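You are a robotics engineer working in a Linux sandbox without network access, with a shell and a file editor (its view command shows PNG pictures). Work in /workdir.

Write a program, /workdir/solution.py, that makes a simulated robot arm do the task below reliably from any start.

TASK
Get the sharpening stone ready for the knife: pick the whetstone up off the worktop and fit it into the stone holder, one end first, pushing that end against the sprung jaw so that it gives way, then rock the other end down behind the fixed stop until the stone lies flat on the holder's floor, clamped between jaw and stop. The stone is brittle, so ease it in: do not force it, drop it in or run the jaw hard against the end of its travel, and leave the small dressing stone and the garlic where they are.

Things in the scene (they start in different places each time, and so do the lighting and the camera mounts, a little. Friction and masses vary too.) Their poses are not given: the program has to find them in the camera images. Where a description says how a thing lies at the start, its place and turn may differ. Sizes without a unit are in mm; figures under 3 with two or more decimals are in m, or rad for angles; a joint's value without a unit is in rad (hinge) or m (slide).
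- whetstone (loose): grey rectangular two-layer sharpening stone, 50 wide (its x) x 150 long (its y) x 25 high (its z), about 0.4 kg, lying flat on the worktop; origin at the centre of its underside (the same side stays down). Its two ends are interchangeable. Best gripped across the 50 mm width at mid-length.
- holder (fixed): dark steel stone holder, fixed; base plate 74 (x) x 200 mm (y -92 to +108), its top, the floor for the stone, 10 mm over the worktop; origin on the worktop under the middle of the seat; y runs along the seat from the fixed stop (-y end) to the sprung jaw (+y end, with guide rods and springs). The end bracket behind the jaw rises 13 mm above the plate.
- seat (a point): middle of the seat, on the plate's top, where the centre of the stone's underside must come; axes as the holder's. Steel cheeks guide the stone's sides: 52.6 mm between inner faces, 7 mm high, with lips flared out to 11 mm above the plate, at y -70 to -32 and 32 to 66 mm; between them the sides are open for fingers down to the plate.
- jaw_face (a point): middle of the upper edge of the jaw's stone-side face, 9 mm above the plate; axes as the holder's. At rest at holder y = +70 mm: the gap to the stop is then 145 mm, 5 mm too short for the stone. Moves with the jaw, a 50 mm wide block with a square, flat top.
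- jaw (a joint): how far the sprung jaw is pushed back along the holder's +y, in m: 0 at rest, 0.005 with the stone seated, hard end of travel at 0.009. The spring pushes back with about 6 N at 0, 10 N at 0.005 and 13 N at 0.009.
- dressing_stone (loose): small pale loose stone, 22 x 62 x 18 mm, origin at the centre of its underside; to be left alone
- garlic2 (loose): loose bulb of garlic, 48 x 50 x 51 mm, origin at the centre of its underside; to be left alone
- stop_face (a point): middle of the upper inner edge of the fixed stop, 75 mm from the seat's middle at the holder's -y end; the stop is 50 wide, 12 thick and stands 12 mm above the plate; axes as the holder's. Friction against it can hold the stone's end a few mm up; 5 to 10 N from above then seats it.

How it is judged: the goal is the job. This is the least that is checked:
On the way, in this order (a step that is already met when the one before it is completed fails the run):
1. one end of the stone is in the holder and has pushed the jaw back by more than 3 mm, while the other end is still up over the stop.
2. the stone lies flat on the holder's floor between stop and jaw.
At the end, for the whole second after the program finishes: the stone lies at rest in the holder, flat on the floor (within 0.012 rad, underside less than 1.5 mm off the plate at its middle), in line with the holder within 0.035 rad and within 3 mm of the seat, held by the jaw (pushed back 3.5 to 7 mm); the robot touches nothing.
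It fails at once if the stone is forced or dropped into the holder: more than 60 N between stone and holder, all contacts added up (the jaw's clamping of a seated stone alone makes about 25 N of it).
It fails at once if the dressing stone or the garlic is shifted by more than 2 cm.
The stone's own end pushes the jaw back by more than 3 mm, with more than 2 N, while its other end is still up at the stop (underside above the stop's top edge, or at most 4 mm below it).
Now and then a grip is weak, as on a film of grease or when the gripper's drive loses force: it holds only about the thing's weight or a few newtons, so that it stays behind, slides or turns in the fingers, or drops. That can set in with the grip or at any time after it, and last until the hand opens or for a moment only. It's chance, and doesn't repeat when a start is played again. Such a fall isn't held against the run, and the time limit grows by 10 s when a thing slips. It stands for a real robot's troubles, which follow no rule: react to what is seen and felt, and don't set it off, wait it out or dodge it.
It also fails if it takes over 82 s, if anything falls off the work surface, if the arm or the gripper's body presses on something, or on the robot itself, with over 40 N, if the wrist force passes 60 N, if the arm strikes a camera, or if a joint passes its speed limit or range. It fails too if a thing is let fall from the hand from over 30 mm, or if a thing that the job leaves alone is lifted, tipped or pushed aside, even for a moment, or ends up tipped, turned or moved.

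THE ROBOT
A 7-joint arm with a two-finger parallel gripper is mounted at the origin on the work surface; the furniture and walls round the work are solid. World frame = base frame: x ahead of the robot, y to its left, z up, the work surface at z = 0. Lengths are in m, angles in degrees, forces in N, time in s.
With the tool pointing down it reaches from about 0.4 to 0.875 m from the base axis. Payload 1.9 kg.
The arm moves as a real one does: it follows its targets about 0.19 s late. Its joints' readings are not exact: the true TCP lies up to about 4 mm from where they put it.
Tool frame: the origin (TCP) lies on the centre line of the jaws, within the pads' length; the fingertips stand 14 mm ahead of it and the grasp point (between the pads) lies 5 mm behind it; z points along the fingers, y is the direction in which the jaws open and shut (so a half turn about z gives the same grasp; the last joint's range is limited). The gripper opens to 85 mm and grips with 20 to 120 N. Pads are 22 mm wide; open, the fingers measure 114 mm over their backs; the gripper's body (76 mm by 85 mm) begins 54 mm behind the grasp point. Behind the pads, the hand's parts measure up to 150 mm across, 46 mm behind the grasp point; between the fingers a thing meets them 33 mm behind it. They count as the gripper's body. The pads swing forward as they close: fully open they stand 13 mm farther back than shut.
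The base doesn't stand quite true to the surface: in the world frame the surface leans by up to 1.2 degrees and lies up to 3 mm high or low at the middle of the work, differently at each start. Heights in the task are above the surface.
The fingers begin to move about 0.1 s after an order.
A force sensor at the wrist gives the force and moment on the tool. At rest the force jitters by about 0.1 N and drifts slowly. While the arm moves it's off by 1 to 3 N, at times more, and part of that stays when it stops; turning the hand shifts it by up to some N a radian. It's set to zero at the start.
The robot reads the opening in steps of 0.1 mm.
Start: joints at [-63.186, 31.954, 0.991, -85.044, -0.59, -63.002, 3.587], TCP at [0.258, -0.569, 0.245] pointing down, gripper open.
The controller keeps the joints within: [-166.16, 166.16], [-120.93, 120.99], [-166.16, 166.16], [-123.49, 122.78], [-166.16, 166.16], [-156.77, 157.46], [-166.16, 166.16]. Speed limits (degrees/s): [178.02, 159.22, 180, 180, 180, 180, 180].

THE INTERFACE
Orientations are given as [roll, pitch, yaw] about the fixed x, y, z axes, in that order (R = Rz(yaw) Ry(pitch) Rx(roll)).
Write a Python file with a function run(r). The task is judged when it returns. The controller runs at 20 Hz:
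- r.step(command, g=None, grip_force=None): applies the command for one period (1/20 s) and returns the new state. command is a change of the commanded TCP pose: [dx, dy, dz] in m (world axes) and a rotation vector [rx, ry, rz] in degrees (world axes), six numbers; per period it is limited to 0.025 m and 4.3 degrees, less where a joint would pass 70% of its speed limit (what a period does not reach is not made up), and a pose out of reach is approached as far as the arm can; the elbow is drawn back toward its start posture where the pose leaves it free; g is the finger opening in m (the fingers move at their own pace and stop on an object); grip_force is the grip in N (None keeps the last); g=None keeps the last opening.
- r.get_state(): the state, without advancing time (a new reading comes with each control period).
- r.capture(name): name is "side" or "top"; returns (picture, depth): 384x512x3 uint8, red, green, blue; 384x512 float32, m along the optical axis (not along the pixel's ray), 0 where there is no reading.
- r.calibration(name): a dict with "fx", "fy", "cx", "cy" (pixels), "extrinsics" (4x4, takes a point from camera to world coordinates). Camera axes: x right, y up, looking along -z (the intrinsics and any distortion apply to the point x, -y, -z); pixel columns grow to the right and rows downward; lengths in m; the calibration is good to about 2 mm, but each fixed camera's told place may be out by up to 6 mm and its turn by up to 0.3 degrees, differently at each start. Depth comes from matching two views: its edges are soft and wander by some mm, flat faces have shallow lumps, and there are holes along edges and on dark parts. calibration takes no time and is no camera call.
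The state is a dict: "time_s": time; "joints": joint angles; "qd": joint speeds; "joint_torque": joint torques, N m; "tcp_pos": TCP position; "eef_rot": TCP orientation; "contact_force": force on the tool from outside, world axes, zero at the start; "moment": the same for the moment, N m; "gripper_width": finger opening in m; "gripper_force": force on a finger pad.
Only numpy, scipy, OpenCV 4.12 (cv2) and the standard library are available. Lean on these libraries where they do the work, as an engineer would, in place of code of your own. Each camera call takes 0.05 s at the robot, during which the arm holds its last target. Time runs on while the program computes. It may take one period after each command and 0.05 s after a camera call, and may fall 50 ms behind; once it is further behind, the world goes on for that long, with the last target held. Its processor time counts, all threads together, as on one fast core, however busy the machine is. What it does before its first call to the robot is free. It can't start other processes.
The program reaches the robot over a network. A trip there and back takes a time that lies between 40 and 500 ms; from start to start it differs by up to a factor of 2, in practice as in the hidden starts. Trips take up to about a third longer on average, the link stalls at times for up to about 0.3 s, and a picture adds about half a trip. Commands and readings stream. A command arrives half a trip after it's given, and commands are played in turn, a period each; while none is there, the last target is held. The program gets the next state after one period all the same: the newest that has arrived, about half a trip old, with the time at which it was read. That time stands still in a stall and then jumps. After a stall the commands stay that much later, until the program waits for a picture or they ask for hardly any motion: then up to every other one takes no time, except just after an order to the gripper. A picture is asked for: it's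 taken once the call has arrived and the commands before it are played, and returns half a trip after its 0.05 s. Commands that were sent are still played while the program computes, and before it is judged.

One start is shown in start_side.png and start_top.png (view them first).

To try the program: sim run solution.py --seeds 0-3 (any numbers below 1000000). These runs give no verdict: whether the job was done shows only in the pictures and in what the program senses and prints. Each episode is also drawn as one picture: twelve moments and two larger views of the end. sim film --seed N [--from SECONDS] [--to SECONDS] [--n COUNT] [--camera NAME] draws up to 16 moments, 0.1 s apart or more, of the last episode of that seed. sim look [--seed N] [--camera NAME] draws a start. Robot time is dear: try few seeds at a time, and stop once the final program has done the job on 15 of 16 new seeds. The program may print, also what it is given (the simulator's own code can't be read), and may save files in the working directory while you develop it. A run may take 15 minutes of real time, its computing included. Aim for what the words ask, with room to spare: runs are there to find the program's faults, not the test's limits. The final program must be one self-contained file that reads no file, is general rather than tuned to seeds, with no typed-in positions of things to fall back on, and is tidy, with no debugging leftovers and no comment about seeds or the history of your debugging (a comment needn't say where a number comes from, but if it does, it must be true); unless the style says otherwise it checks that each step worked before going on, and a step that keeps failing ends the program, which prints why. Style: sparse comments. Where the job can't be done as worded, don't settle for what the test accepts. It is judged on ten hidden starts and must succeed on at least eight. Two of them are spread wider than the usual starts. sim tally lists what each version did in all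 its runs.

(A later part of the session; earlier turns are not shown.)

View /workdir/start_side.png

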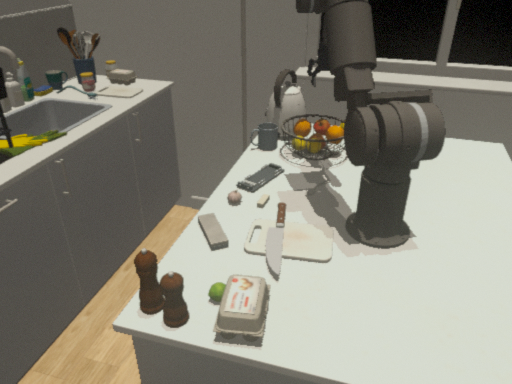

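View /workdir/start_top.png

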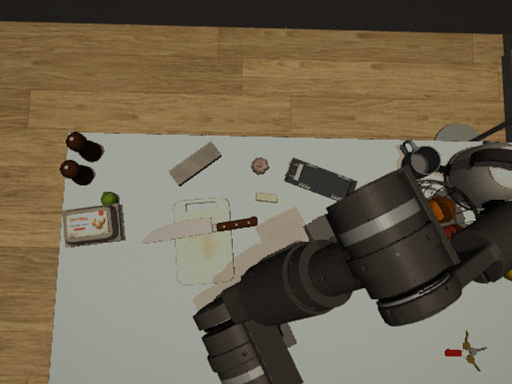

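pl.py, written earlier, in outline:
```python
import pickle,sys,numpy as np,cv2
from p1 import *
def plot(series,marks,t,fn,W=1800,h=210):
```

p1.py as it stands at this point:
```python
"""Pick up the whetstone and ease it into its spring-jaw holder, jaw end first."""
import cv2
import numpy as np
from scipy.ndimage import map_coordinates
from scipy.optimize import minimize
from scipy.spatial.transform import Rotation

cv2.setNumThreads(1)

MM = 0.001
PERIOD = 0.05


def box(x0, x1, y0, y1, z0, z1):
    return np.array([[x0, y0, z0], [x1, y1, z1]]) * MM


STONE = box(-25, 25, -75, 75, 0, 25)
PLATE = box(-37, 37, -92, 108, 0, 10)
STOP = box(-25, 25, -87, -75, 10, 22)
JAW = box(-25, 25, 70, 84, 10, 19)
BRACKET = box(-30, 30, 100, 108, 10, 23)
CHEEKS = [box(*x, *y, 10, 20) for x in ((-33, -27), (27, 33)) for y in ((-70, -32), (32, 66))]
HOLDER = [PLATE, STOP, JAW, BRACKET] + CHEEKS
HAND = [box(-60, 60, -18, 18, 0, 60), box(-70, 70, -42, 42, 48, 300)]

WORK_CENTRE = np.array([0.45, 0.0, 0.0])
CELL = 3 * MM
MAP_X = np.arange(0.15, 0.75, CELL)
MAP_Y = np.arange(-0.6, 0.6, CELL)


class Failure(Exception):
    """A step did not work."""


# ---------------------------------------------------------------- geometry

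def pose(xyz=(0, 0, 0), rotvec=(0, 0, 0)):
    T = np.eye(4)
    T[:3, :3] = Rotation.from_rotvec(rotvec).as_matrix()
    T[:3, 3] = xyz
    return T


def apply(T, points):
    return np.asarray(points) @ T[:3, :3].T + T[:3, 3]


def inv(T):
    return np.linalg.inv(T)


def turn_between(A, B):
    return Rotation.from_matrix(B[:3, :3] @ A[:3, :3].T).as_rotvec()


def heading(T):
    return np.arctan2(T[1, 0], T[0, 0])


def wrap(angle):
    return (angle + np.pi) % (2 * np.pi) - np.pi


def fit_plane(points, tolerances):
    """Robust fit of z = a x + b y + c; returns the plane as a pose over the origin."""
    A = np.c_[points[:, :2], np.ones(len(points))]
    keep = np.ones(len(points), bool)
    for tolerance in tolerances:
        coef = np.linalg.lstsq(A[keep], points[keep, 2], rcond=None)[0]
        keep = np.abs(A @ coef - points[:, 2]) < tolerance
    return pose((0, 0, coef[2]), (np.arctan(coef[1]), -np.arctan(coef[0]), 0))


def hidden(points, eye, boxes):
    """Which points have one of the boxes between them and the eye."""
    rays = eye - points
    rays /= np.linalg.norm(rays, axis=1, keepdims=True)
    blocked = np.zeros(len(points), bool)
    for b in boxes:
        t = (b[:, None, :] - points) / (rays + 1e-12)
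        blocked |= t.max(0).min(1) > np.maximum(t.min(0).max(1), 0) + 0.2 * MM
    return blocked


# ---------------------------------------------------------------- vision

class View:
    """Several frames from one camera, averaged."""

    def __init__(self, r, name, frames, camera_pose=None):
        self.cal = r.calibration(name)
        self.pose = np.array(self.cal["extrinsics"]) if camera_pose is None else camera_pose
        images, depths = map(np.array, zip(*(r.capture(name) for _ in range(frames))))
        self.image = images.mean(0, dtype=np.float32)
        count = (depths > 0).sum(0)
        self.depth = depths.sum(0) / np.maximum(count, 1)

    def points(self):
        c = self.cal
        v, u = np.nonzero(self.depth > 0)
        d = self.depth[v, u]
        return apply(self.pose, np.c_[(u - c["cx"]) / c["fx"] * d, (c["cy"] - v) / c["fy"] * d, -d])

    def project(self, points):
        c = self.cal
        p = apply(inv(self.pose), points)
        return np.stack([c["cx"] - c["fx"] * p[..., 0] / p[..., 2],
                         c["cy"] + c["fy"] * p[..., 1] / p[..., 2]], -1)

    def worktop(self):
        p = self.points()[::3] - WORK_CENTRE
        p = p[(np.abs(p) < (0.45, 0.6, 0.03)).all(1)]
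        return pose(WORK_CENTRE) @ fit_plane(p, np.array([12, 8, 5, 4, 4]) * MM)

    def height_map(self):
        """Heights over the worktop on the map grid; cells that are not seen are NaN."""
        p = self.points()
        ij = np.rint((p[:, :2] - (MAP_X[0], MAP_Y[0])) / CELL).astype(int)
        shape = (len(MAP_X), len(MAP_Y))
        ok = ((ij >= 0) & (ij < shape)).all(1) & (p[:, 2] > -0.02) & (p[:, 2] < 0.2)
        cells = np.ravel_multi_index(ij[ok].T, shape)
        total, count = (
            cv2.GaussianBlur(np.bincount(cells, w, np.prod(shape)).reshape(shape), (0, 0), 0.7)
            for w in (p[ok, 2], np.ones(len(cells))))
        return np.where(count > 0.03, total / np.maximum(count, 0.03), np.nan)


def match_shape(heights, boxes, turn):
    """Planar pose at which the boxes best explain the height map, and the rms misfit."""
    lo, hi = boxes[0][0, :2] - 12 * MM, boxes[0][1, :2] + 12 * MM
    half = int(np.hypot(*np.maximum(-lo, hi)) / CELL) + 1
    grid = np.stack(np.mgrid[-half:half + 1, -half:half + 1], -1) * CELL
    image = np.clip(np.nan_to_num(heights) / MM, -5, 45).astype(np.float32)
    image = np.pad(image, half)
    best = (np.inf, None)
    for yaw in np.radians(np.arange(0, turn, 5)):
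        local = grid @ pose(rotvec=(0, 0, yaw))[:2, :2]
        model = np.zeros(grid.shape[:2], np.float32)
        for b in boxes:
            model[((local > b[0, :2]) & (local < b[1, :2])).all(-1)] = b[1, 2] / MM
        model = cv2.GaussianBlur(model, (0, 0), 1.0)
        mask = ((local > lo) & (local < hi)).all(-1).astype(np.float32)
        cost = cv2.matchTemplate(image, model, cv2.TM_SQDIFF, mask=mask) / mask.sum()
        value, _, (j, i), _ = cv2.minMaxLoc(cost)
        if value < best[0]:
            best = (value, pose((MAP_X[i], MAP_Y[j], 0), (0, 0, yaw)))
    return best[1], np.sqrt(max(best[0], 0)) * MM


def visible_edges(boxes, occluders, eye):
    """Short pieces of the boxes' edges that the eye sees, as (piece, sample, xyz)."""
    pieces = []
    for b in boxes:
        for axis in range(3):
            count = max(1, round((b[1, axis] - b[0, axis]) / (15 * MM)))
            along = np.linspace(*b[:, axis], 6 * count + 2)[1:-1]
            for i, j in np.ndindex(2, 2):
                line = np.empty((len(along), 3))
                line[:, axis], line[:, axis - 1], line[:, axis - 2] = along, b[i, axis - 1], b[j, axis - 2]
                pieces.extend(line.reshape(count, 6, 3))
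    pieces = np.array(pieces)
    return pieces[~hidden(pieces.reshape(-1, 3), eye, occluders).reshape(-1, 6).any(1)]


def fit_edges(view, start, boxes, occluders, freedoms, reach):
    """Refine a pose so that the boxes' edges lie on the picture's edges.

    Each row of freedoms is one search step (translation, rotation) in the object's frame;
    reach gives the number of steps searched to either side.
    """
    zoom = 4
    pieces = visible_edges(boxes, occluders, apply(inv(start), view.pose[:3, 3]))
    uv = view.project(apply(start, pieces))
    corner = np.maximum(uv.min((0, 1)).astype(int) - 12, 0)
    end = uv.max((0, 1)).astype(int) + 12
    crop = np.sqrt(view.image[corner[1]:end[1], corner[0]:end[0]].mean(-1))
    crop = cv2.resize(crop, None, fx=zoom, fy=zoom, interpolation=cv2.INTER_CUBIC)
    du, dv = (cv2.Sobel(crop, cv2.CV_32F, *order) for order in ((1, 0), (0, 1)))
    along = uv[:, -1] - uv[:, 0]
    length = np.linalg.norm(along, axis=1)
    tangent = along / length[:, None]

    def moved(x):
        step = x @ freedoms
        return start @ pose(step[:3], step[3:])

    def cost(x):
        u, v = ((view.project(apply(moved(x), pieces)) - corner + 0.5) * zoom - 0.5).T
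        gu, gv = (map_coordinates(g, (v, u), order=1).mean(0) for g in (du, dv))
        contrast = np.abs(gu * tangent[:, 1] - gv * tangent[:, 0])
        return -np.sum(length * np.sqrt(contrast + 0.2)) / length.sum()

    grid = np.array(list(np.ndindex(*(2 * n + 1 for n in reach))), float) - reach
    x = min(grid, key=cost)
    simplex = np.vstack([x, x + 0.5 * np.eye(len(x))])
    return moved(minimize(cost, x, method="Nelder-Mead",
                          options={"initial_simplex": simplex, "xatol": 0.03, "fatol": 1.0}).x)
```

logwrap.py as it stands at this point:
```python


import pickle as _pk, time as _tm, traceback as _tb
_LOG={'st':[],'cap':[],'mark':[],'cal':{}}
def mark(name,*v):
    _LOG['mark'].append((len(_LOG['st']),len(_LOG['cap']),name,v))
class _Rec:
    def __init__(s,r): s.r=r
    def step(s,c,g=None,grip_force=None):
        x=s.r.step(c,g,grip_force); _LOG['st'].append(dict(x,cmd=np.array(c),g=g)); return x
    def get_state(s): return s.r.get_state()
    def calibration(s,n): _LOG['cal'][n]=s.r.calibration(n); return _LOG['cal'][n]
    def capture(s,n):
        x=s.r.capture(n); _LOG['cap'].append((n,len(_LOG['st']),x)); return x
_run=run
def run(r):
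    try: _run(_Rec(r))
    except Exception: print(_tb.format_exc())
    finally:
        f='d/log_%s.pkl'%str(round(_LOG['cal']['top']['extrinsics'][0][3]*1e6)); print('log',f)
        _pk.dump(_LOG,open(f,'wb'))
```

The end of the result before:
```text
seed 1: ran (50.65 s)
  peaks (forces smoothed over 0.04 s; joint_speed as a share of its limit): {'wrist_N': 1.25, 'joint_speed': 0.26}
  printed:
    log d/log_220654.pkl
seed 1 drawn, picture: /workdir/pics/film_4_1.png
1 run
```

```bash
cd /workdir; cat > a2.py <<'E'
from pl import *
L,A=load('d/log_220654.pkl'); t=A['time_s']
p=A['tcp_pos']; c=p[0]+np.cumsum(A['cmd'][:,:3],0)
cd=np.vstack([np.repeat(c[:1],5,0),c[:-5]])
m=t>8; o=np.array([.47,-.22,.1])
e=Rotation.from_euler('xyz',A['eef_rot'],degrees=True); Rc=[e[0]]
for w in A['cmd'][1:,3:]: Rc.append(Rotation.from_rotvec(w,degrees=True)*Rc[-1])
Rc=Rotation.concatenate([Rc[0]]*5+Rc[:-5])
plot([('xyz'[i],np.clip(np.c_[p[:,i]-o[i],cd[:,i]-o[i]][m]*1e3,-6,8)) for i in range(3)]+[('err',(p-cd)[m]*1e3),('roterr',(e*Rc.inv()).as_rotvec(degrees=True)[m]),('tau1-4',(A['joint_torque']-A['joint_torque'][m].mean(0))[m][:,:4]),('F',A['contact_force'][m])],[(t[x[0]],x[2]) for x in L['mark'][1:]],t[m],'m2.png')
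E
python3 a2.py
```

View /workdir/m2.png

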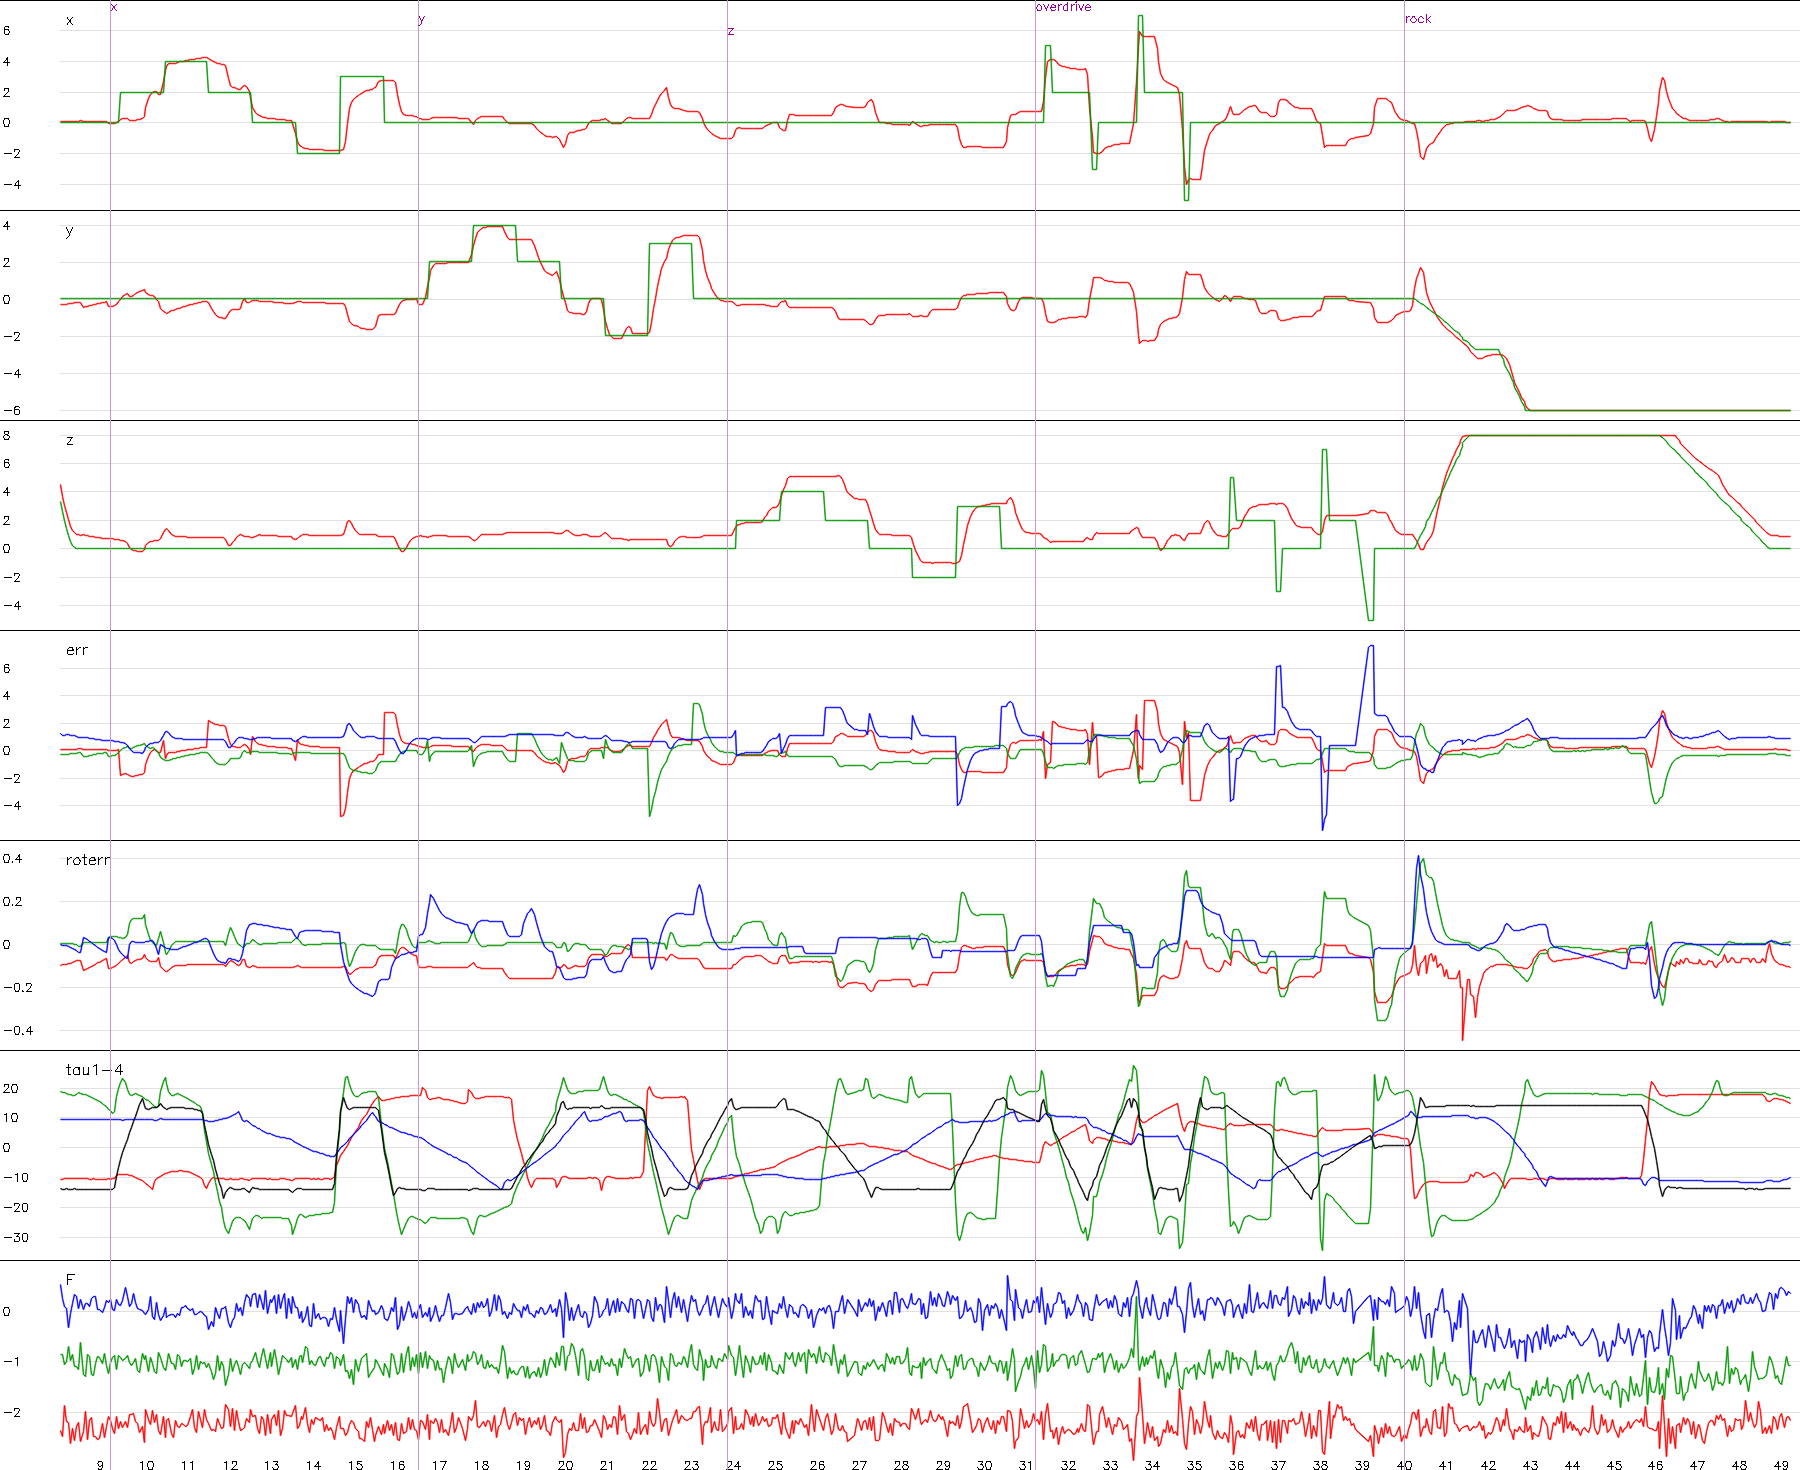

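```bash
cd /workdir; cat > a3.py <<'E'
from pl import *
np.set_printoptions(precision=3,suppress=True)
L,A=load('d/log_199100.pkl'); t=A['time_s']
Rt=Rotation.from_euler('xyz',A['eef_rot'],degrees=True).as_matrix()
def w(a,b):
    m=(t>a)&(t<b); return A['contact_force'][m].mean(0),A['moment'][m].mean(0),Rt[m][0],A['moment'][m].std(0),A['contact_force'][m].std(0)
def rel(p,q):
    R=q[2]; F=R.T@(q[0]-p[0]); M=R.T@(q[1]-p[1]); print('F',F,'M',M,'sd',q[3],q[4]); return F,M
rel(w(10.0,10.3),w(12.7,13.1))
for a,b in((37.2,37.5),(40.1,40.5)):
    F,M=rel(w(20,24),w(a,b))
    # My = rz Fx - rx Fz ; nose at rx=+-.075, tool z = sensor + .018-.007
    for rx in(.075,-.075): print((M[1]+rx*F[2])/F[0])
F,M=rel(w(20,24),w(25.4,25.6)); 
for rx in(.075,-.075): print((M[1]+rx*F[2])/F[0])
print(A['gripper_width'][-1]); print(np.diff(t)[:60]); print(A['joints'][:,3].min(), A['joints'][(t>13)&(t<16),3].min(), np.hypot(*A['tcp_pos'][(t>13)&(t<16),:2].T).min())
E
python3 a3.py
```

```text
F [-0.066  0.18   4.175] M [-0.001 -0.005 -0.001] sd [0.007 0.006 0.003] [0.163 0.093 0.131]
F [6.952 0.489 1.337] M [-0.121  1.413 -0.12 ] sd [0.002 0.008 0.005] [0.108 0.152 0.101]
0.21771661966617425
0.1888687271446391
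F [10.191  0.348  2.371] M [-0.076  2.113 -0.105] sd [0.009 0.01  0.003] [0.169 0.183 0.093]
0.22481521392565915
0.18991526852833296
F [  2.767   1.408 -15.057] M [-0.302 -0.587 -0.096] sd [0.014 0.006 0.003] [0.057 0.162 0.146]
-0.6200095021242867
0.1960915686788191
0.048285
[0.058 0.042 0.05  0.05  0.05  0.017 0.083 0.042 0.067 0.042 0.05  0.042
 0.058 0.042 0.025 0.083 0.05  0.05  0.058 0.05  0.042 0.058 0.033 0.067
 0.05  0.025 0.075 0.05  0.05  0.042 0.058 2.067 0.042 0.058 0.05  0.05
 0.05  0.042 0.058 0.033 0.067 0.033 0.067 0.05  0.042 0.058 0.05  0.05
 0.05  0.042 0.058 0.05  0.042 0.05  0.058 0.05  0.05  0.05  0.05  0.05 ]
-123.24800735298467 -118.13537351064804 0.4468089347063182
```

```bash
cd /workdir; python3 - <<'E'
s=open('p1.py').read()
s=s.replace('''HAND = [box(-60, 60, -18, 18, 0, 60), box(-70, 70, -42, 42, 48, 300)]
''','''HAND = [box(-62, -25, -18, 18, 0, 60), box(25, 62, -18, 18, 0, 60), box(-75, 75, -42, 42, 50, 300)]
FLOOR = 10 * MM
JAW_HEIGHT = 8 * MM
NOSE = np.array([0, 75 * MM, JAW_HEIGHT])  # where the stone's leading end meets the jaw

SENSOR_BEHIND_TCP = 0.178
GRASP_HEIGHT = 18 * MM  # TCP over the stone's underside
OPENING = 76 * MM
GRIP, LOOSE_GRIP = 80.0, 20.0
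TILT = np.radians(14)
JAW_PUSH = 6.7 * MM  # the stone needs a little over 5, the travel ends at 9
LAG = 6  # periods from a command to its effect in the readings
''')
s=s.replace('''def fit_plane''','''def half_turn(T):
    return T @ pose(rotvec=(0, 0, np.pi))


def raised(T, height):
    return pose((0, 0, height)) @ T


def tool_down(xyz, yaw):
    return pose(xyz, (0, 0, yaw)) @ pose(rotvec=(np.pi, 0, 0))


def azimuth(T):
    return np.arctan2(T[1, 3], T[0, 3])


def wrist_turn(tool):
    return wrap(heading(tool) - azimuth(tool))


def to_polar(tool):
    """Radius, azimuth, height, wrist turn and lean: blending these swings round the base."""
    lean = turn_between(tool_down((0, 0, 0), heading(tool)), tool)
    return np.r_[np.hypot(*tool[:2, 3]), azimuth(tool), tool[2, 3], wrist_turn(tool), lean]


def from_polar(q):
    T = pose(rotvec=q[4:]) @ tool_down((0, 0, 0), q[1] + q[3])
    T[:3, 3] = q[0] * np.cos(q[1]), q[0] * np.sin(q[1]), q[2]
    return T


def beyond(value, threshold):
    return value - np.clip(value, -threshold, threshold)


def fit_plane''',1)
open('p1b.py','w').write(s)
E
cat > p2.py <<'E'


def search_steps(x=0.0, y=0.0, yaw=0.0):
    steps = np.diag([x, y, 0, 0, 0, yaw])
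    return steps[steps.any(1)]


class Scene:
    """The worktop, the holder and the stone. Views work in the worktop's frame."""

    def __init__(self, r):
        self.r = r
        top, side = View(r, "top", 3), View(r, "side", 2)
        planes = [top.worktop(), side.worktop()]
        height = np.clip(np.mean([p[2, 3] for p in planes]), -3 * MM, 3 * MM)
        lean = np.mean([turn_between(np.eye(4), p) for p in planes], 0)
        self.to_world = pose(WORK_CENTRE + (0, 0, height), lean) @ pose(-WORK_CENTRE)
        for view, plane in zip((top, side), planes):
            view.pose = pose(WORK_CENTRE) @ inv(plane) @ view.pose

        heights = top.height_map()
        holder, misfit = match_shape(heights, HOLDER, 360)
        mark('holder misfit', misfit)
        if misfit > 5 * MM:
            raise Failure("the holder is not to be seen")
        outline = [PLATE, STOP, JAW]
        holder = fit_edges(top, holder, outline, HOLDER, search_steps(2 * MM, 2 * MM, 0.02), (2, 2, 2))
        stone = self.locate_stone(top, heights)
        self.background = np.where(self.footprint(stone, 10 * MM), 0, np.nan_to_num(heights))

        # Each camera's told place is a little out: meet in the middle.
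        from_side = fit_edges(side, holder, outline, HOLDER, search_steps(2 * MM, 2 * MM), (9, 10))
        shift = pose((from_side[:3, 3] - holder[:3, 3]) / 2)
        mark('shift', shift[:3, 3] * 1e3)
        self.top_pose, self.top_shift, self.side_pose = top.pose, shift, inv(shift) @ side.pose
        self.seat = self.to_world @ shift @ raised(holder, FLOOR)
        self.stone = self.to_world @ shift @ stone
        mark('scene', np.eye(4), self.seat, self.stone, self.to_world, self.side_pose)

    @staticmethod
    def footprint(stone, margin):
        cells = np.stack(np.meshgrid(MAP_X, MAP_Y, stone[2, 3], indexing="ij"), -1)[:, :, 0]
        return (np.abs(apply(inv(stone), cells)[..., :2]) < STONE[1, :2] + margin).all(-1)

    @staticmethod
    def locate_stone(top, heights):
        stone, misfit = match_shape(heights, [STONE], 180)
        mark('stone misfit', misfit)
        if misfit > 8 * MM:
            raise Failure("the stone is not to be seen")
        p = apply(inv(stone), top.points())
        p = p[(np.abs(p[:, :2]) < (15 * MM, 62 * MM)).all(1)]
        face = fit_plane(p, np.array([10, 6, 5]) * MM)
        pitch, roll, _ = turn_between(np.eye(4), face)
        mark('face', face[2, 3] * 1e3, np.degrees(pitch), np.degrees(roll))
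        if face[2, 3] > STONE[1, 2] + 3 * MM:
            roll *= abs(roll) > np.radians(4)
            stone = stone @ pose(face[:3, 3], (pitch, roll, 0)) @ pose((0, 0, -STONE[1, 2]))
        return fit_edges(top, stone, [STONE], [STONE], search_steps(2 * MM, 2 * MM, 0.025), (2, 2, 2))

    def find_stone(self):
        top = View(self.r, "top", 3, self.top_pose)
        new = np.minimum(top.height_map() - self.background, STONE[1, 2])
        self.stone = self.to_world @ self.top_shift @ self.locate_stone(top, new)

    def find_held_stone(self, expected):
        """The stone's pose in the hand, from the side camera."""
        side = View(self.r, "side", 2, self.side_pose)
        stone = inv(self.to_world) @ expected
        mark('held', stone, side.pose)
        p = apply(inv(stone), side.points()) - (0, 0, STONE[1, 2])
        p = p[(np.abs(p) < (45 * MM, 95 * MM, 16 * MM)).all(1)]
        core = p[(np.abs(p[:, :2]) < (16 * MM, 60 * MM)).all(1)]
        if len(core) < 40:
            raise Failure("the stone is out of place in the fingers")
        line = least_squares(lambda c: c[0] + c[1] * core[:, 1] - core[:, 2], (0, 0),
                             loss="cauchy", f_scale=2 * MM)
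        drop, pitch = line.x
        mark('line', len(core), np.mean(np.abs(line.fun) < 4 * MM), drop * 1e3, np.degrees(pitch))
        if np.mean(np.abs(line.fun) < 4 * MM) < 0.6 or abs(drop) > 8 * MM or abs(pitch) > np.radians(7):
            raise Failure("the stone has slid in the fingers")
        face = p[(np.abs(drop + pitch * p[:, 1] - p[:, 2]) < 5 * MM) & (np.abs(np.abs(p[:, 1]) - 0.045) < 0.022)]
        across = np.mean(np.percentile(face[:, 0], (5, 95)))
        pitch *= abs(pitch) > np.radians(2)
        drop *= 1 if abs(drop) > 4 * MM else 0.5
        stone = stone @ pose((across, 0, drop), (pitch, 0, 0))
        stone = fit_edges(side, stone, [STONE], [STONE] + HAND, search_steps(1.5 * MM, 3 * MM), (2, 4))
        mark('across', across * 1e3, (inv(expected) @ self.to_world @ stone)[:3, 3] * 1e3)
        return self.to_world @ stone

    def seat_error(self):
        """The stone's offset from the seat, the heights of its stop and jaw ends, and its skew."""
        T = inv(self.seat) @ self.stone
        T = T if T[1, 1] > 0 else half_turn(T)
        rear, front = apply(T, [(0, -75 * MM, 0), (0, 75 * MM, 0)])[:, 2]
        mark('seat error', T[:3, 3] * 1e3, rear * 1e3, front * 1e3, np.degrees(heading(T)))
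        return T[:2, 3], rear, front, heading(T)


# ---------------------------------------------------------------- motion

class Arm:
    def __init__(self, r):
        self.r = r
        self.state = r.get_state()
        self.target = self.tool()
        self.stale = 0
        self.holding = False

    def tool(self):
        return pose(self.state["tcp_pos"], Rotation.from_euler("xyz", self.state["eef_rot"], degrees=True).as_rotvec())

    def wrench(self):
        return np.r_[self.state["contact_force"], self.state["moment"]]

    def step(self, target=None, opening=None, grip=None):
        target = self.target if target is None else target
        command = np.r_[target[:3, 3] - self.target[:3, 3], np.degrees(turn_between(self.target, target))]
        before = self.state["time_s"]
        self.state, self.target = self.r.step(command, opening, grip), target
        self.stale = self.stale + 1 if self.state["time_s"] == before else 0
        if self.holding and self.state["gripper_width"] < 44 * MM:
            self.holding = False
            raise Failure("the stone has left the fingers")

    def dt(self):
        """Time by which a guarded move may advance: none while the link is stalled."""
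        return 0.0 if self.stale else PERIOD

    def wait(self, seconds, opening=None, grip=None):
        """Hold still; returns the mean wrench over the last readings."""
        readings = []
        while len(readings) < round(seconds / PERIOD):
            self.step(None, opening, grip)
            if not self.stale:
                readings.append(self.wrench())
        return np.mean(readings[-5:], 0)

    def move(self, *waypoints, speed=0.45, opening=None):
        """Smooth move past the waypoints; each leg starts as the one before it slows down."""
        nodes = np.array([to_polar(T) for T in (self.target, *waypoints)])
        legs = np.diff(nodes, axis=0)
        radii = np.maximum(nodes[1:, 0], nodes[:-1, 0])
        length = np.linalg.norm([legs[:, 0], legs[:, 1] * radii, legs[:, 2]], axis=0)
        turn = np.hypot(legs[:, 1] + legs[:, 3], np.linalg.norm(legs[:, 4:], axis=1))
        spans = np.max([1.5 * length / speed, 1.5 * turn / 1.25, np.sqrt(6 * length / 1.5), 0 * turn + 0.3], 0)
        overlaps = 0.35 * np.minimum(spans[1:], spans[:-1])
        starts = np.r_[0, np.cumsum(spans[:-1] - overlaps)]
        for t in np.arange(PERIOD, starts[-1] + spans[-1] + PERIOD, PERIOD):
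            u = np.clip((t - starts) / spans, 0, 1)
            self.step(from_polar(nodes[0] + u * u * (3 - 2 * u) @ legs), opening)

    def settle(self):
        """Wait for the arm to reach its target, making up for motion the controller left out."""
        for _ in range(3):
            wrench = self.wait(0.5)
            for _ in range(4):
                if np.linalg.norm(self.tool()[:3, 3] - self.target[:3, 3]) < 3 * MM:
                    return wrench
                wrench = self.wait(0.2)
            goal, self.target = self.target, self.tool()
            mark('resync', goal[:3, 3] - self.target[:3, 3])
            self.move(goal, speed=0.1)
        raise Failure("the arm cannot reach its target")

    def lower_until(self, force, rest, speed, distance):
        """Go down until the upward force over the resting wrench is reached."""
        bottom = self.target[2, 3] - distance
        while self.target[2, 3] > bottom:
            if (self.wrench() - rest)[2] > force:
                return True
            self.step(raised(self.target, -speed * self.dt()))
        return False

    def release(self):
        self.holding = False
        for opening in np.linspace(self.state["gripper_width"], 66 * MM, 6):
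            self.step(opening=opening)
        self.wait(0.35)

    def stand_aside(self, angle):
        """Clear the top camera's view."""
        q = to_polar(self.target)
        over = from_polar(np.r_[q[:2], 0.31, q[3], 0, 0, 0])
        aside = from_polar(np.r_[0.55, angle, 0.31, q[3] / 2, 0, 0, 0])
        self.move(over, aside)
        self.wait(0.2)


class Insertion:
    """Steers the held stone's nose in the seat's frame, by the measured pose and wrench.

    The joints stick for some mm whenever they reverse under load. The stone therefore goes in
    steeply and is rocked down all the while it slides forward, so that the wrist moves one way.
    """

    def __init__(self, arm, seat, tool_in_stone, level_rest, tilted_rest):
        self.arm, self.seat = arm, seat
        self.tool_in_nose = pose(-NOSE) @ tool_in_stone
        self.rests = level_rest, tilted_rest
        self.goal = self.nose(arm.target)
        self.history = [self.goal.copy()] * LAG
        self.trim = np.zeros(6)
        self.floor = JAW_HEIGHT
        self.jaw = None
        self.sense()

    def nose(self, tool):
        T = inv(self.seat) @ tool @ inv(self.tool_in_nose)
        return np.r_[T[:3, 3], turn_between(np.eye(4), T)]

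    def sense(self):
        tool = self.arm.tool()
        self.at = self.nose(tool)
        self.tilt = -self.at[3]
        level, tilted = self.rests
        wrench = self.arm.wrench() - level - (tilted - level) * self.tilt / TILT
        self.force, moment = wrench.reshape(2, 3) @ self.seat[:3, :3]
        sensor = apply(inv(self.seat) @ tool, (0, 0, -SENSOR_BEHIND_TCP))
        moment = moment + np.cross(sensor - self.at[:3], self.force)
        self.rear = -moment[0] / 0.15
        self.front = self.force[2] - self.rear
        self.sideways = self.force[0] + moment[1] / 0.025  # points away from a cheek that is touched
        self.push = -self.force[1]
        trace(self.goal, self.at, self.trim, self.force, self.rear, self.front, self.sideways)

    def step(self, forward=0.0, up=0.0, rock=0.0):
        """One period at the given rates (mm/s, degrees/s), giving way to the cheeks."""
        dt = self.arm.dt()
        across = np.clip(0.3 * beyond(self.force[0], 2.5), -2, 2)
        self.goal[:4] += dt * np.r_[np.array([across, forward, up]) * MM, np.radians(rock)]
        self.history.append(self.goal.copy())
        gain = 1.5 if np.linalg.norm(self.force) > 3 else 0.5
        self.trim += gain * dt * (self.history[-LAG] - self.at)
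        limit = np.r_[[5 * MM] * 3, [0.01] * 3]
        self.trim = np.clip(self.trim, -limit, limit)
        q = self.goal + self.trim
        self.arm.step(self.seat @ pose(q[:3], q[3:]) @ self.tool_in_nose)
        self.sense()
        if np.linalg.norm(self.force) > 32:
            raise Failure("the stone is jammed")

    def hold(self, seconds):
        for _ in range(round(seconds / PERIOD)):
            self.step()

    def tilt_goal(self):
        return -np.degrees(self.goal[3])

    def touch_floor(self):
        for _ in range(6):
            while self.force[2] - 0.6 * abs(self.force[0]) < 1.5:
                if self.at[2] < JAW_HEIGHT - 12 * MM:
                    raise Failure("the holder's floor is not where it should be")
                self.step(up=-4, rock=-0.1)
            height = self.at[2]
            mark('touch', (height - JAW_HEIGHT) * 1e3, self.at[0] * 1e3)
            if height < JAW_HEIGHT + 5 * MM:
                self.floor = height + 0.3 * MM
                self.goal[2] = self.floor + 1 * MM
                return
            self.goal[2] = height + 3 * MM
            felt = []
            for _ in range(6):
                self.step()
                felt.append((self.sideways, self.force[2]))
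            sideways, load = np.mean(felt, 0)
            mark('cheek', sideways, load)
            if abs(sideways) < 0.4 * load:
                raise Failure("the stone's end has landed on the jaw")
            self.goal[0] = self.at[0] + np.sign(sideways) * 2.5 * MM
            self.hold(0.7)
        raise Failure("the stone does not go in between the cheeks")

    def ride(self):
        """Upward rate that keeps the nose from dragging on the floor."""
        return np.clip(0.4 * (self.front - 3), 0, 2)

    def push_jaw(self):
        def advance(rate):
            self.step(rate, self.ride() * (self.at[2] > self.floor), 2.0 * (self.tilt_goal() > 6.5))

        for _ in range(20):
            if self.force[2] < 4:
                break
            advance(0)
        while self.push - 0.8 * max(self.force[2], 0) < 3:
            if self.at[1] > 85 * MM:
                raise Failure("the jaw is not felt")
            advance(5)
        self.jaw = self.at[1] + (11.5 - self.push) / 8 * MM  # allowing for the hand's flex
        mark('jaw', self.jaw * 1e3, np.degrees(self.tilt))
        while self.goal[1] < self.jaw + JAW_PUSH and self.push < 15:
            advance(4)
        for _ in range(20):
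            if self.at[1] > self.jaw + JAW_PUSH - 0.7 * MM or self.push > 15:
                break
            advance(0)
        mark('pushed', self.push, np.degrees(self.tilt))
        if self.push < 7:
            raise Failure("the stone slides in the fingers instead of pushing the jaw")

    def rock_down(self):
        deepest = self.jaw + JAW_PUSH + 1.5 * MM
        for _ in range(200):
            tilt = np.degrees(self.tilt)
            if tilt < 2 and self.rear > 2.5 or self.tilt_goal() < -2:
                mark('down', tilt)
                return
            if self.push < 4.5 and tilt > 3.5:
                raise Failure("the jaw has pushed the stone back in the fingers")
            forward = 0.0
            if self.push - 0.5 * max(self.rear, 0) > 14.5:
                forward = -2.0
            elif self.rear > 2.5 and self.goal[1] < deepest:
                forward = 1.5
            rock = (2.0 if self.tilt_goal() > 5 else 1.5) * np.clip(1 - beyond(self.rear, 1.5) / 5, -0.3, 1)
            sink = -1.0 * (tilt < 3 and self.goal[2] > self.floor)
            self.step(forward, self.ride() + sink, rock)
            if tilt < 2 and abs(self.sideways) < 1e9:
                pass
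        raise Failure("the stone's end does not go down behind the stop")

    def ease_back(self):
        """Hand the spring's load over to the stop."""
        self.goal[3] = self.at[3]
        while self.push > 3:
            if self.at[1] < self.jaw + 2 * MM:
                raise Failure("the stop does not hold the stone")
            self.step(forward=-2.5)
        mark('eased', (self.at[1] - self.jaw) * 1e3)

    def back_off(self):
        """Let the jaw return, unless the stone is already behind the stop."""
        for _ in range(40):
            if self.push < 3:
                break
            self.goal[1] -= 5 * MM * self.arm.dt()
            self.step()


# ---------------------------------------------------------------- the job

def grasp_frame():
    return tool_down((0, 0, GRASP_HEIGHT), np.pi / 2)


def pick(arm, scene, clearance):
    """Grip the stone and lift it; returns the tool's pose in the frame of the stone as it will be seated."""
    grip = min((grasp_frame(), half_turn(grasp_frame())), key=lambda g: abs(wrist_turn(scene.seat @ g)))
    final_turn = wrist_turn(scene.seat @ grip)
    options = [s for s in (scene.stone, half_turn(scene.stone)) if abs(wrist_turn(s @ grip)) < np.radians(135)]
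    stone = min(options, key=lambda s: abs(wrist_turn(s @ grip) - final_turn))
    tool = stone @ grip
    above = raised(tool, clearance - tool[2, 3])
    arm.move(above, tool @ pose((0, 0, -0.04)), opening=OPENING)
    rest = arm.settle()
    arm.move(tool, speed=0.1)
    arm.wait(0.3)
    mark('close')
    for opening in np.linspace(OPENING, 40 * MM, 12):
        arm.step(opening=opening, grip=LOOSE_GRIP)
    arm.wait(0.4, 0.0, GRIP)
    if not 45 * MM < arm.state["gripper_width"] < 54 * MM:
        raise Failure("the fingers have not closed on the stone's width")
    grip[2, 3] = (inv(stone) @ arm.tool())[2, 3]
    arm.holding = True
    mark('lift', grip[2, 3] * 1e3)
    arm.move(raised(tool, 0.095 - tool[2, 3]), speed=0.2)
    load = arm.wait(0.5) - rest
    if load[2] > -2:
        raise Failure("the stone's weight is not felt")

    # The weight's moment tells how far from mid-length the grip is.
    R = stone[:3, :3]
    force, moment = load.reshape(2, 3) @ R
    arm_length = SENSOR_BEHIND_TCP + GRASP_HEIGHT
    grip[1, 3] = -(moment[0] + arm_length * load[2] * R[2, 1]) / force[2]
    mark('weight', force, grip[1, 3] * 1e3)
    if abs(grip[1, 3]) > 16 * MM:
        raise Failure("the grip is too far from the stone's middle")
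    return grip


def carry(arm, scene, grip):
    """Bring the stone over the seat, sight it, and tilt it ready to go in."""
    def holding_at(height, tilt):
        return scene.seat @ pose((0, 0.061, height + JAW_HEIGHT), (-tilt, 0, 0)) @ pose(-NOSE) @ grip

    mark('carry')
    arm.move(holding_at(0.065, 0))
    level_rest = arm.settle()
    arm.move(holding_at(0.045, TILT + 0.03))
    arm.wait(0.3)
    expected = arm.tool() @ inv(grip)
    error = inv(expected) @ scene.find_held_stone(expected)

    # Across the fingers the stone cannot be off centre: that part is the cameras' error.
    scene.recalibrate(-error[0, 3])
    error[0, 3] = 0
    grip = inv(error) @ grip
    arm.move(holding_at(0.016, TILT), speed=0.08)
    return Insertion(arm, scene.seat, grip, level_rest, arm.settle())


def set_down(arm, scene):
    """Lower the stone, free to swivel in a loose grip, until it is borne; then let go."""
    rest = arm.wait(0.2, 0.0, LOOSE_GRIP)
    height = arm.target[2, 3] - scene.seat[2, 3] - GRASP_HEIGHT
    if not arm.lower_until(10, rest, 0.025, height - 0.03):
        arm.lower_until(8, rest, 0.005, min(height, 0.03) + 0.012)


def press(arm, scene, top):
    """Seat the stone with the shut fingertips; top is the height of its upper face over the seat."""
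    tool = scene.seat @ tool_down((0, -5 * MM, top + 14 * MM), np.pi / 2)
    tool = min((tool, half_turn(tool)), key=lambda T: abs(wrist_turn(T) - wrist_turn(arm.target)))
    mark('press')
    arm.move(raised(tool, max(0.02, arm.target[2, 3] - tool[2, 3])))
    arm.wait(0.15, 0.0, LOOSE_GRIP)
    arm.move(raised(tool, 0.015), opening=0.0)
    arm.move(raised(tool, 0.006), speed=0.03)
    rest = arm.settle()
    if not arm.lower_until(2, rest, 0.003, 0.016):
        raise Failure("the fingertips do not find the stone")
    mark('tips', (arm.tool()[2, 3] - tool[2, 3]) * 1e3)
    arm.wait(0.3)
    if not arm.lower_until(10, rest, 0.0015, 0.012):
        raise Failure("the stone gives no resistance")
    mark('pressed', (arm.wait(0.3) - rest)[2], (arm.tool()[2, 3] - tool[2, 3]) * 1e3)


def fit(arm, scene):
    insertion = None
    try:
        insertion = carry(arm, scene, pick(arm, scene, arm.target[2, 3]))
        mark('insert')
        insertion.touch_floor()
        insertion.push_jaw()
        insertion.rock_down()
        insertion.ease_back()
    except Failure:
        if arm.holding:
            if insertion:
                insertion.back_off()
            set_down(arm, scene)
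        raise
    finally:
        arm.release()
    top = insertion.floor - JAW_HEIGHT + STONE[1, 2]
    arm.move(raised(arm.target, 0.035), speed=0.2)
    press(arm, scene, top)


def run(r):
    arm = Arm(r)
    arm.move(pose((0, 0, 0.075), (0, 0, -0.33)) @ arm.target)
    arm.wait(0.2)
    scene = Scene(r)
    try:
        fit(arm, scene)
    except Failure as e:
        print(e)
    here = azimuth(arm.target)
    arm.stand_aside(here - np.sign(here) * np.radians(65))
    scene.find_stone()
    scene.seat_error()
E
python3 - <<'E'
s=open('/workdir/p2.py').read()
s=s.replace('''    def seat_error(self):''','''    def recalibrate(self, across):
        """Shift all that the cameras have found along the seat's x axis."""
        shift = pose(self.seat[:3, 0] * across)
        self.to_world, self.seat = shift @ self.to_world, shift @ self.seat

    def seat_error(self):''').replace('''            if tilt < 2 and abs(self.sideways) < 1e9:
                pass
''','')
a=open('/workdir/p1b.py').read().replace('import minimize','import least_squares, minimize')
open('/workdir/dev.py','w').write(a+s)
w=open('/workdir/logwrap.py').read()
w=w.replace("'cal':{}}","'cal':{},'tr':[]}").replace("class _Rec:","""    if name not in('scene','held'): print('%.1f'%(_LOG['st'][-1]['time_s'] if _LOG['st'] else 0),name,*[np.round(x,2 if np.max(np.abs(x))>.05 else 4) for x in v])
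def trace(*v): _LOG['tr'].append(np.r_[_LOG['st'][-1]['time_s'],np.hstack(v)])
class _Rec:""")
open('/workdir/logwrap.py','w').write(w)
E
cat > tr.py <<'E'
from pl import *
L,A=load(sys.argv[1]); T=np.array(L['tr']); 
if len(sys.argv)>2: T=T[(T[:,0]>float(sys.argv[2]))&(T[:,0]<float(sys.argv[3]))]
t=T[:,0]; g,a,tr=T[:,1:7],T[:,7:13],T[:,13:19]; ts=A['time_s']
plot([('F',T[:,19:22]),('rear front sideways',T[:,22:25])]+[('xyz'[i]+' at goal cmd',np.c_[a[:,i],g[:,i],g[:,i]+tr[:,i]]*1e3) for i in range(3)]+[('tilt',-np.degrees(np.c_[a[:,3],g[:,3]])),('roll yaw',np.degrees(a[:,4:]))],[(ts[min(x[0],len(ts)-1)],x[2]) for x in L['mark'] if t[0]<=ts[min(x[0],len(ts)-1)]<=t[-1]],t,'m2.png',1400,170)
E
cat > go.sh <<'E'
cat dev.py logwrap.py > x.py; sim run x.py --seeds $1
E
sh go.sh 1
```

```text
seed 1: ran (42.73 s, 1.25 s of it while the program computed)
  peaks (forces smoothed over 0.04 s; joint_speed as a share of its limit): {'wrist_N': 22.88, 'joint_speed': 0.28}
  printed:
    1.1 holder misfit 0.0022
    1.1 stone misfit 0.0029
    1.1 face 25.62 -0.99 1.59
    1.1 shift [ 0.79 -4.99  0.  ]
    6.8 close
    7.8 lift 19.46
    8.9 weight [ 0.07  0.08 -3.55] 1.89
    8.9 carry
    11.8 line 222 0.96 3.57 0.14
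    11.8 across -0.66 [2.13 2.64 1.79]
    13.3 insert
    15.8 touch 7.65 1.22
    16.1 cheek 7.41 5.73
    19.5 touch 1.11 4.07
    20.3 jaw 66.4 13.32
    22.5 pushed 12.24 8.91
    28.2 down -0.44
    30.4 eased 3.55
    31.4 press
    35.9 tips 0.14
    37.4 pressed 15.18 -1.36
    40.4 stone misfit 0.006
    40.4 face 34.73 -0.65 -0.12
    40.4 seat error [ 1.11  9.48 -0.34] 0.52 -1.19 1.93
    log d/log_220654.pkl
seed 1 drawn, picture: /workdir/pics/film_5_1.png
1 run
```

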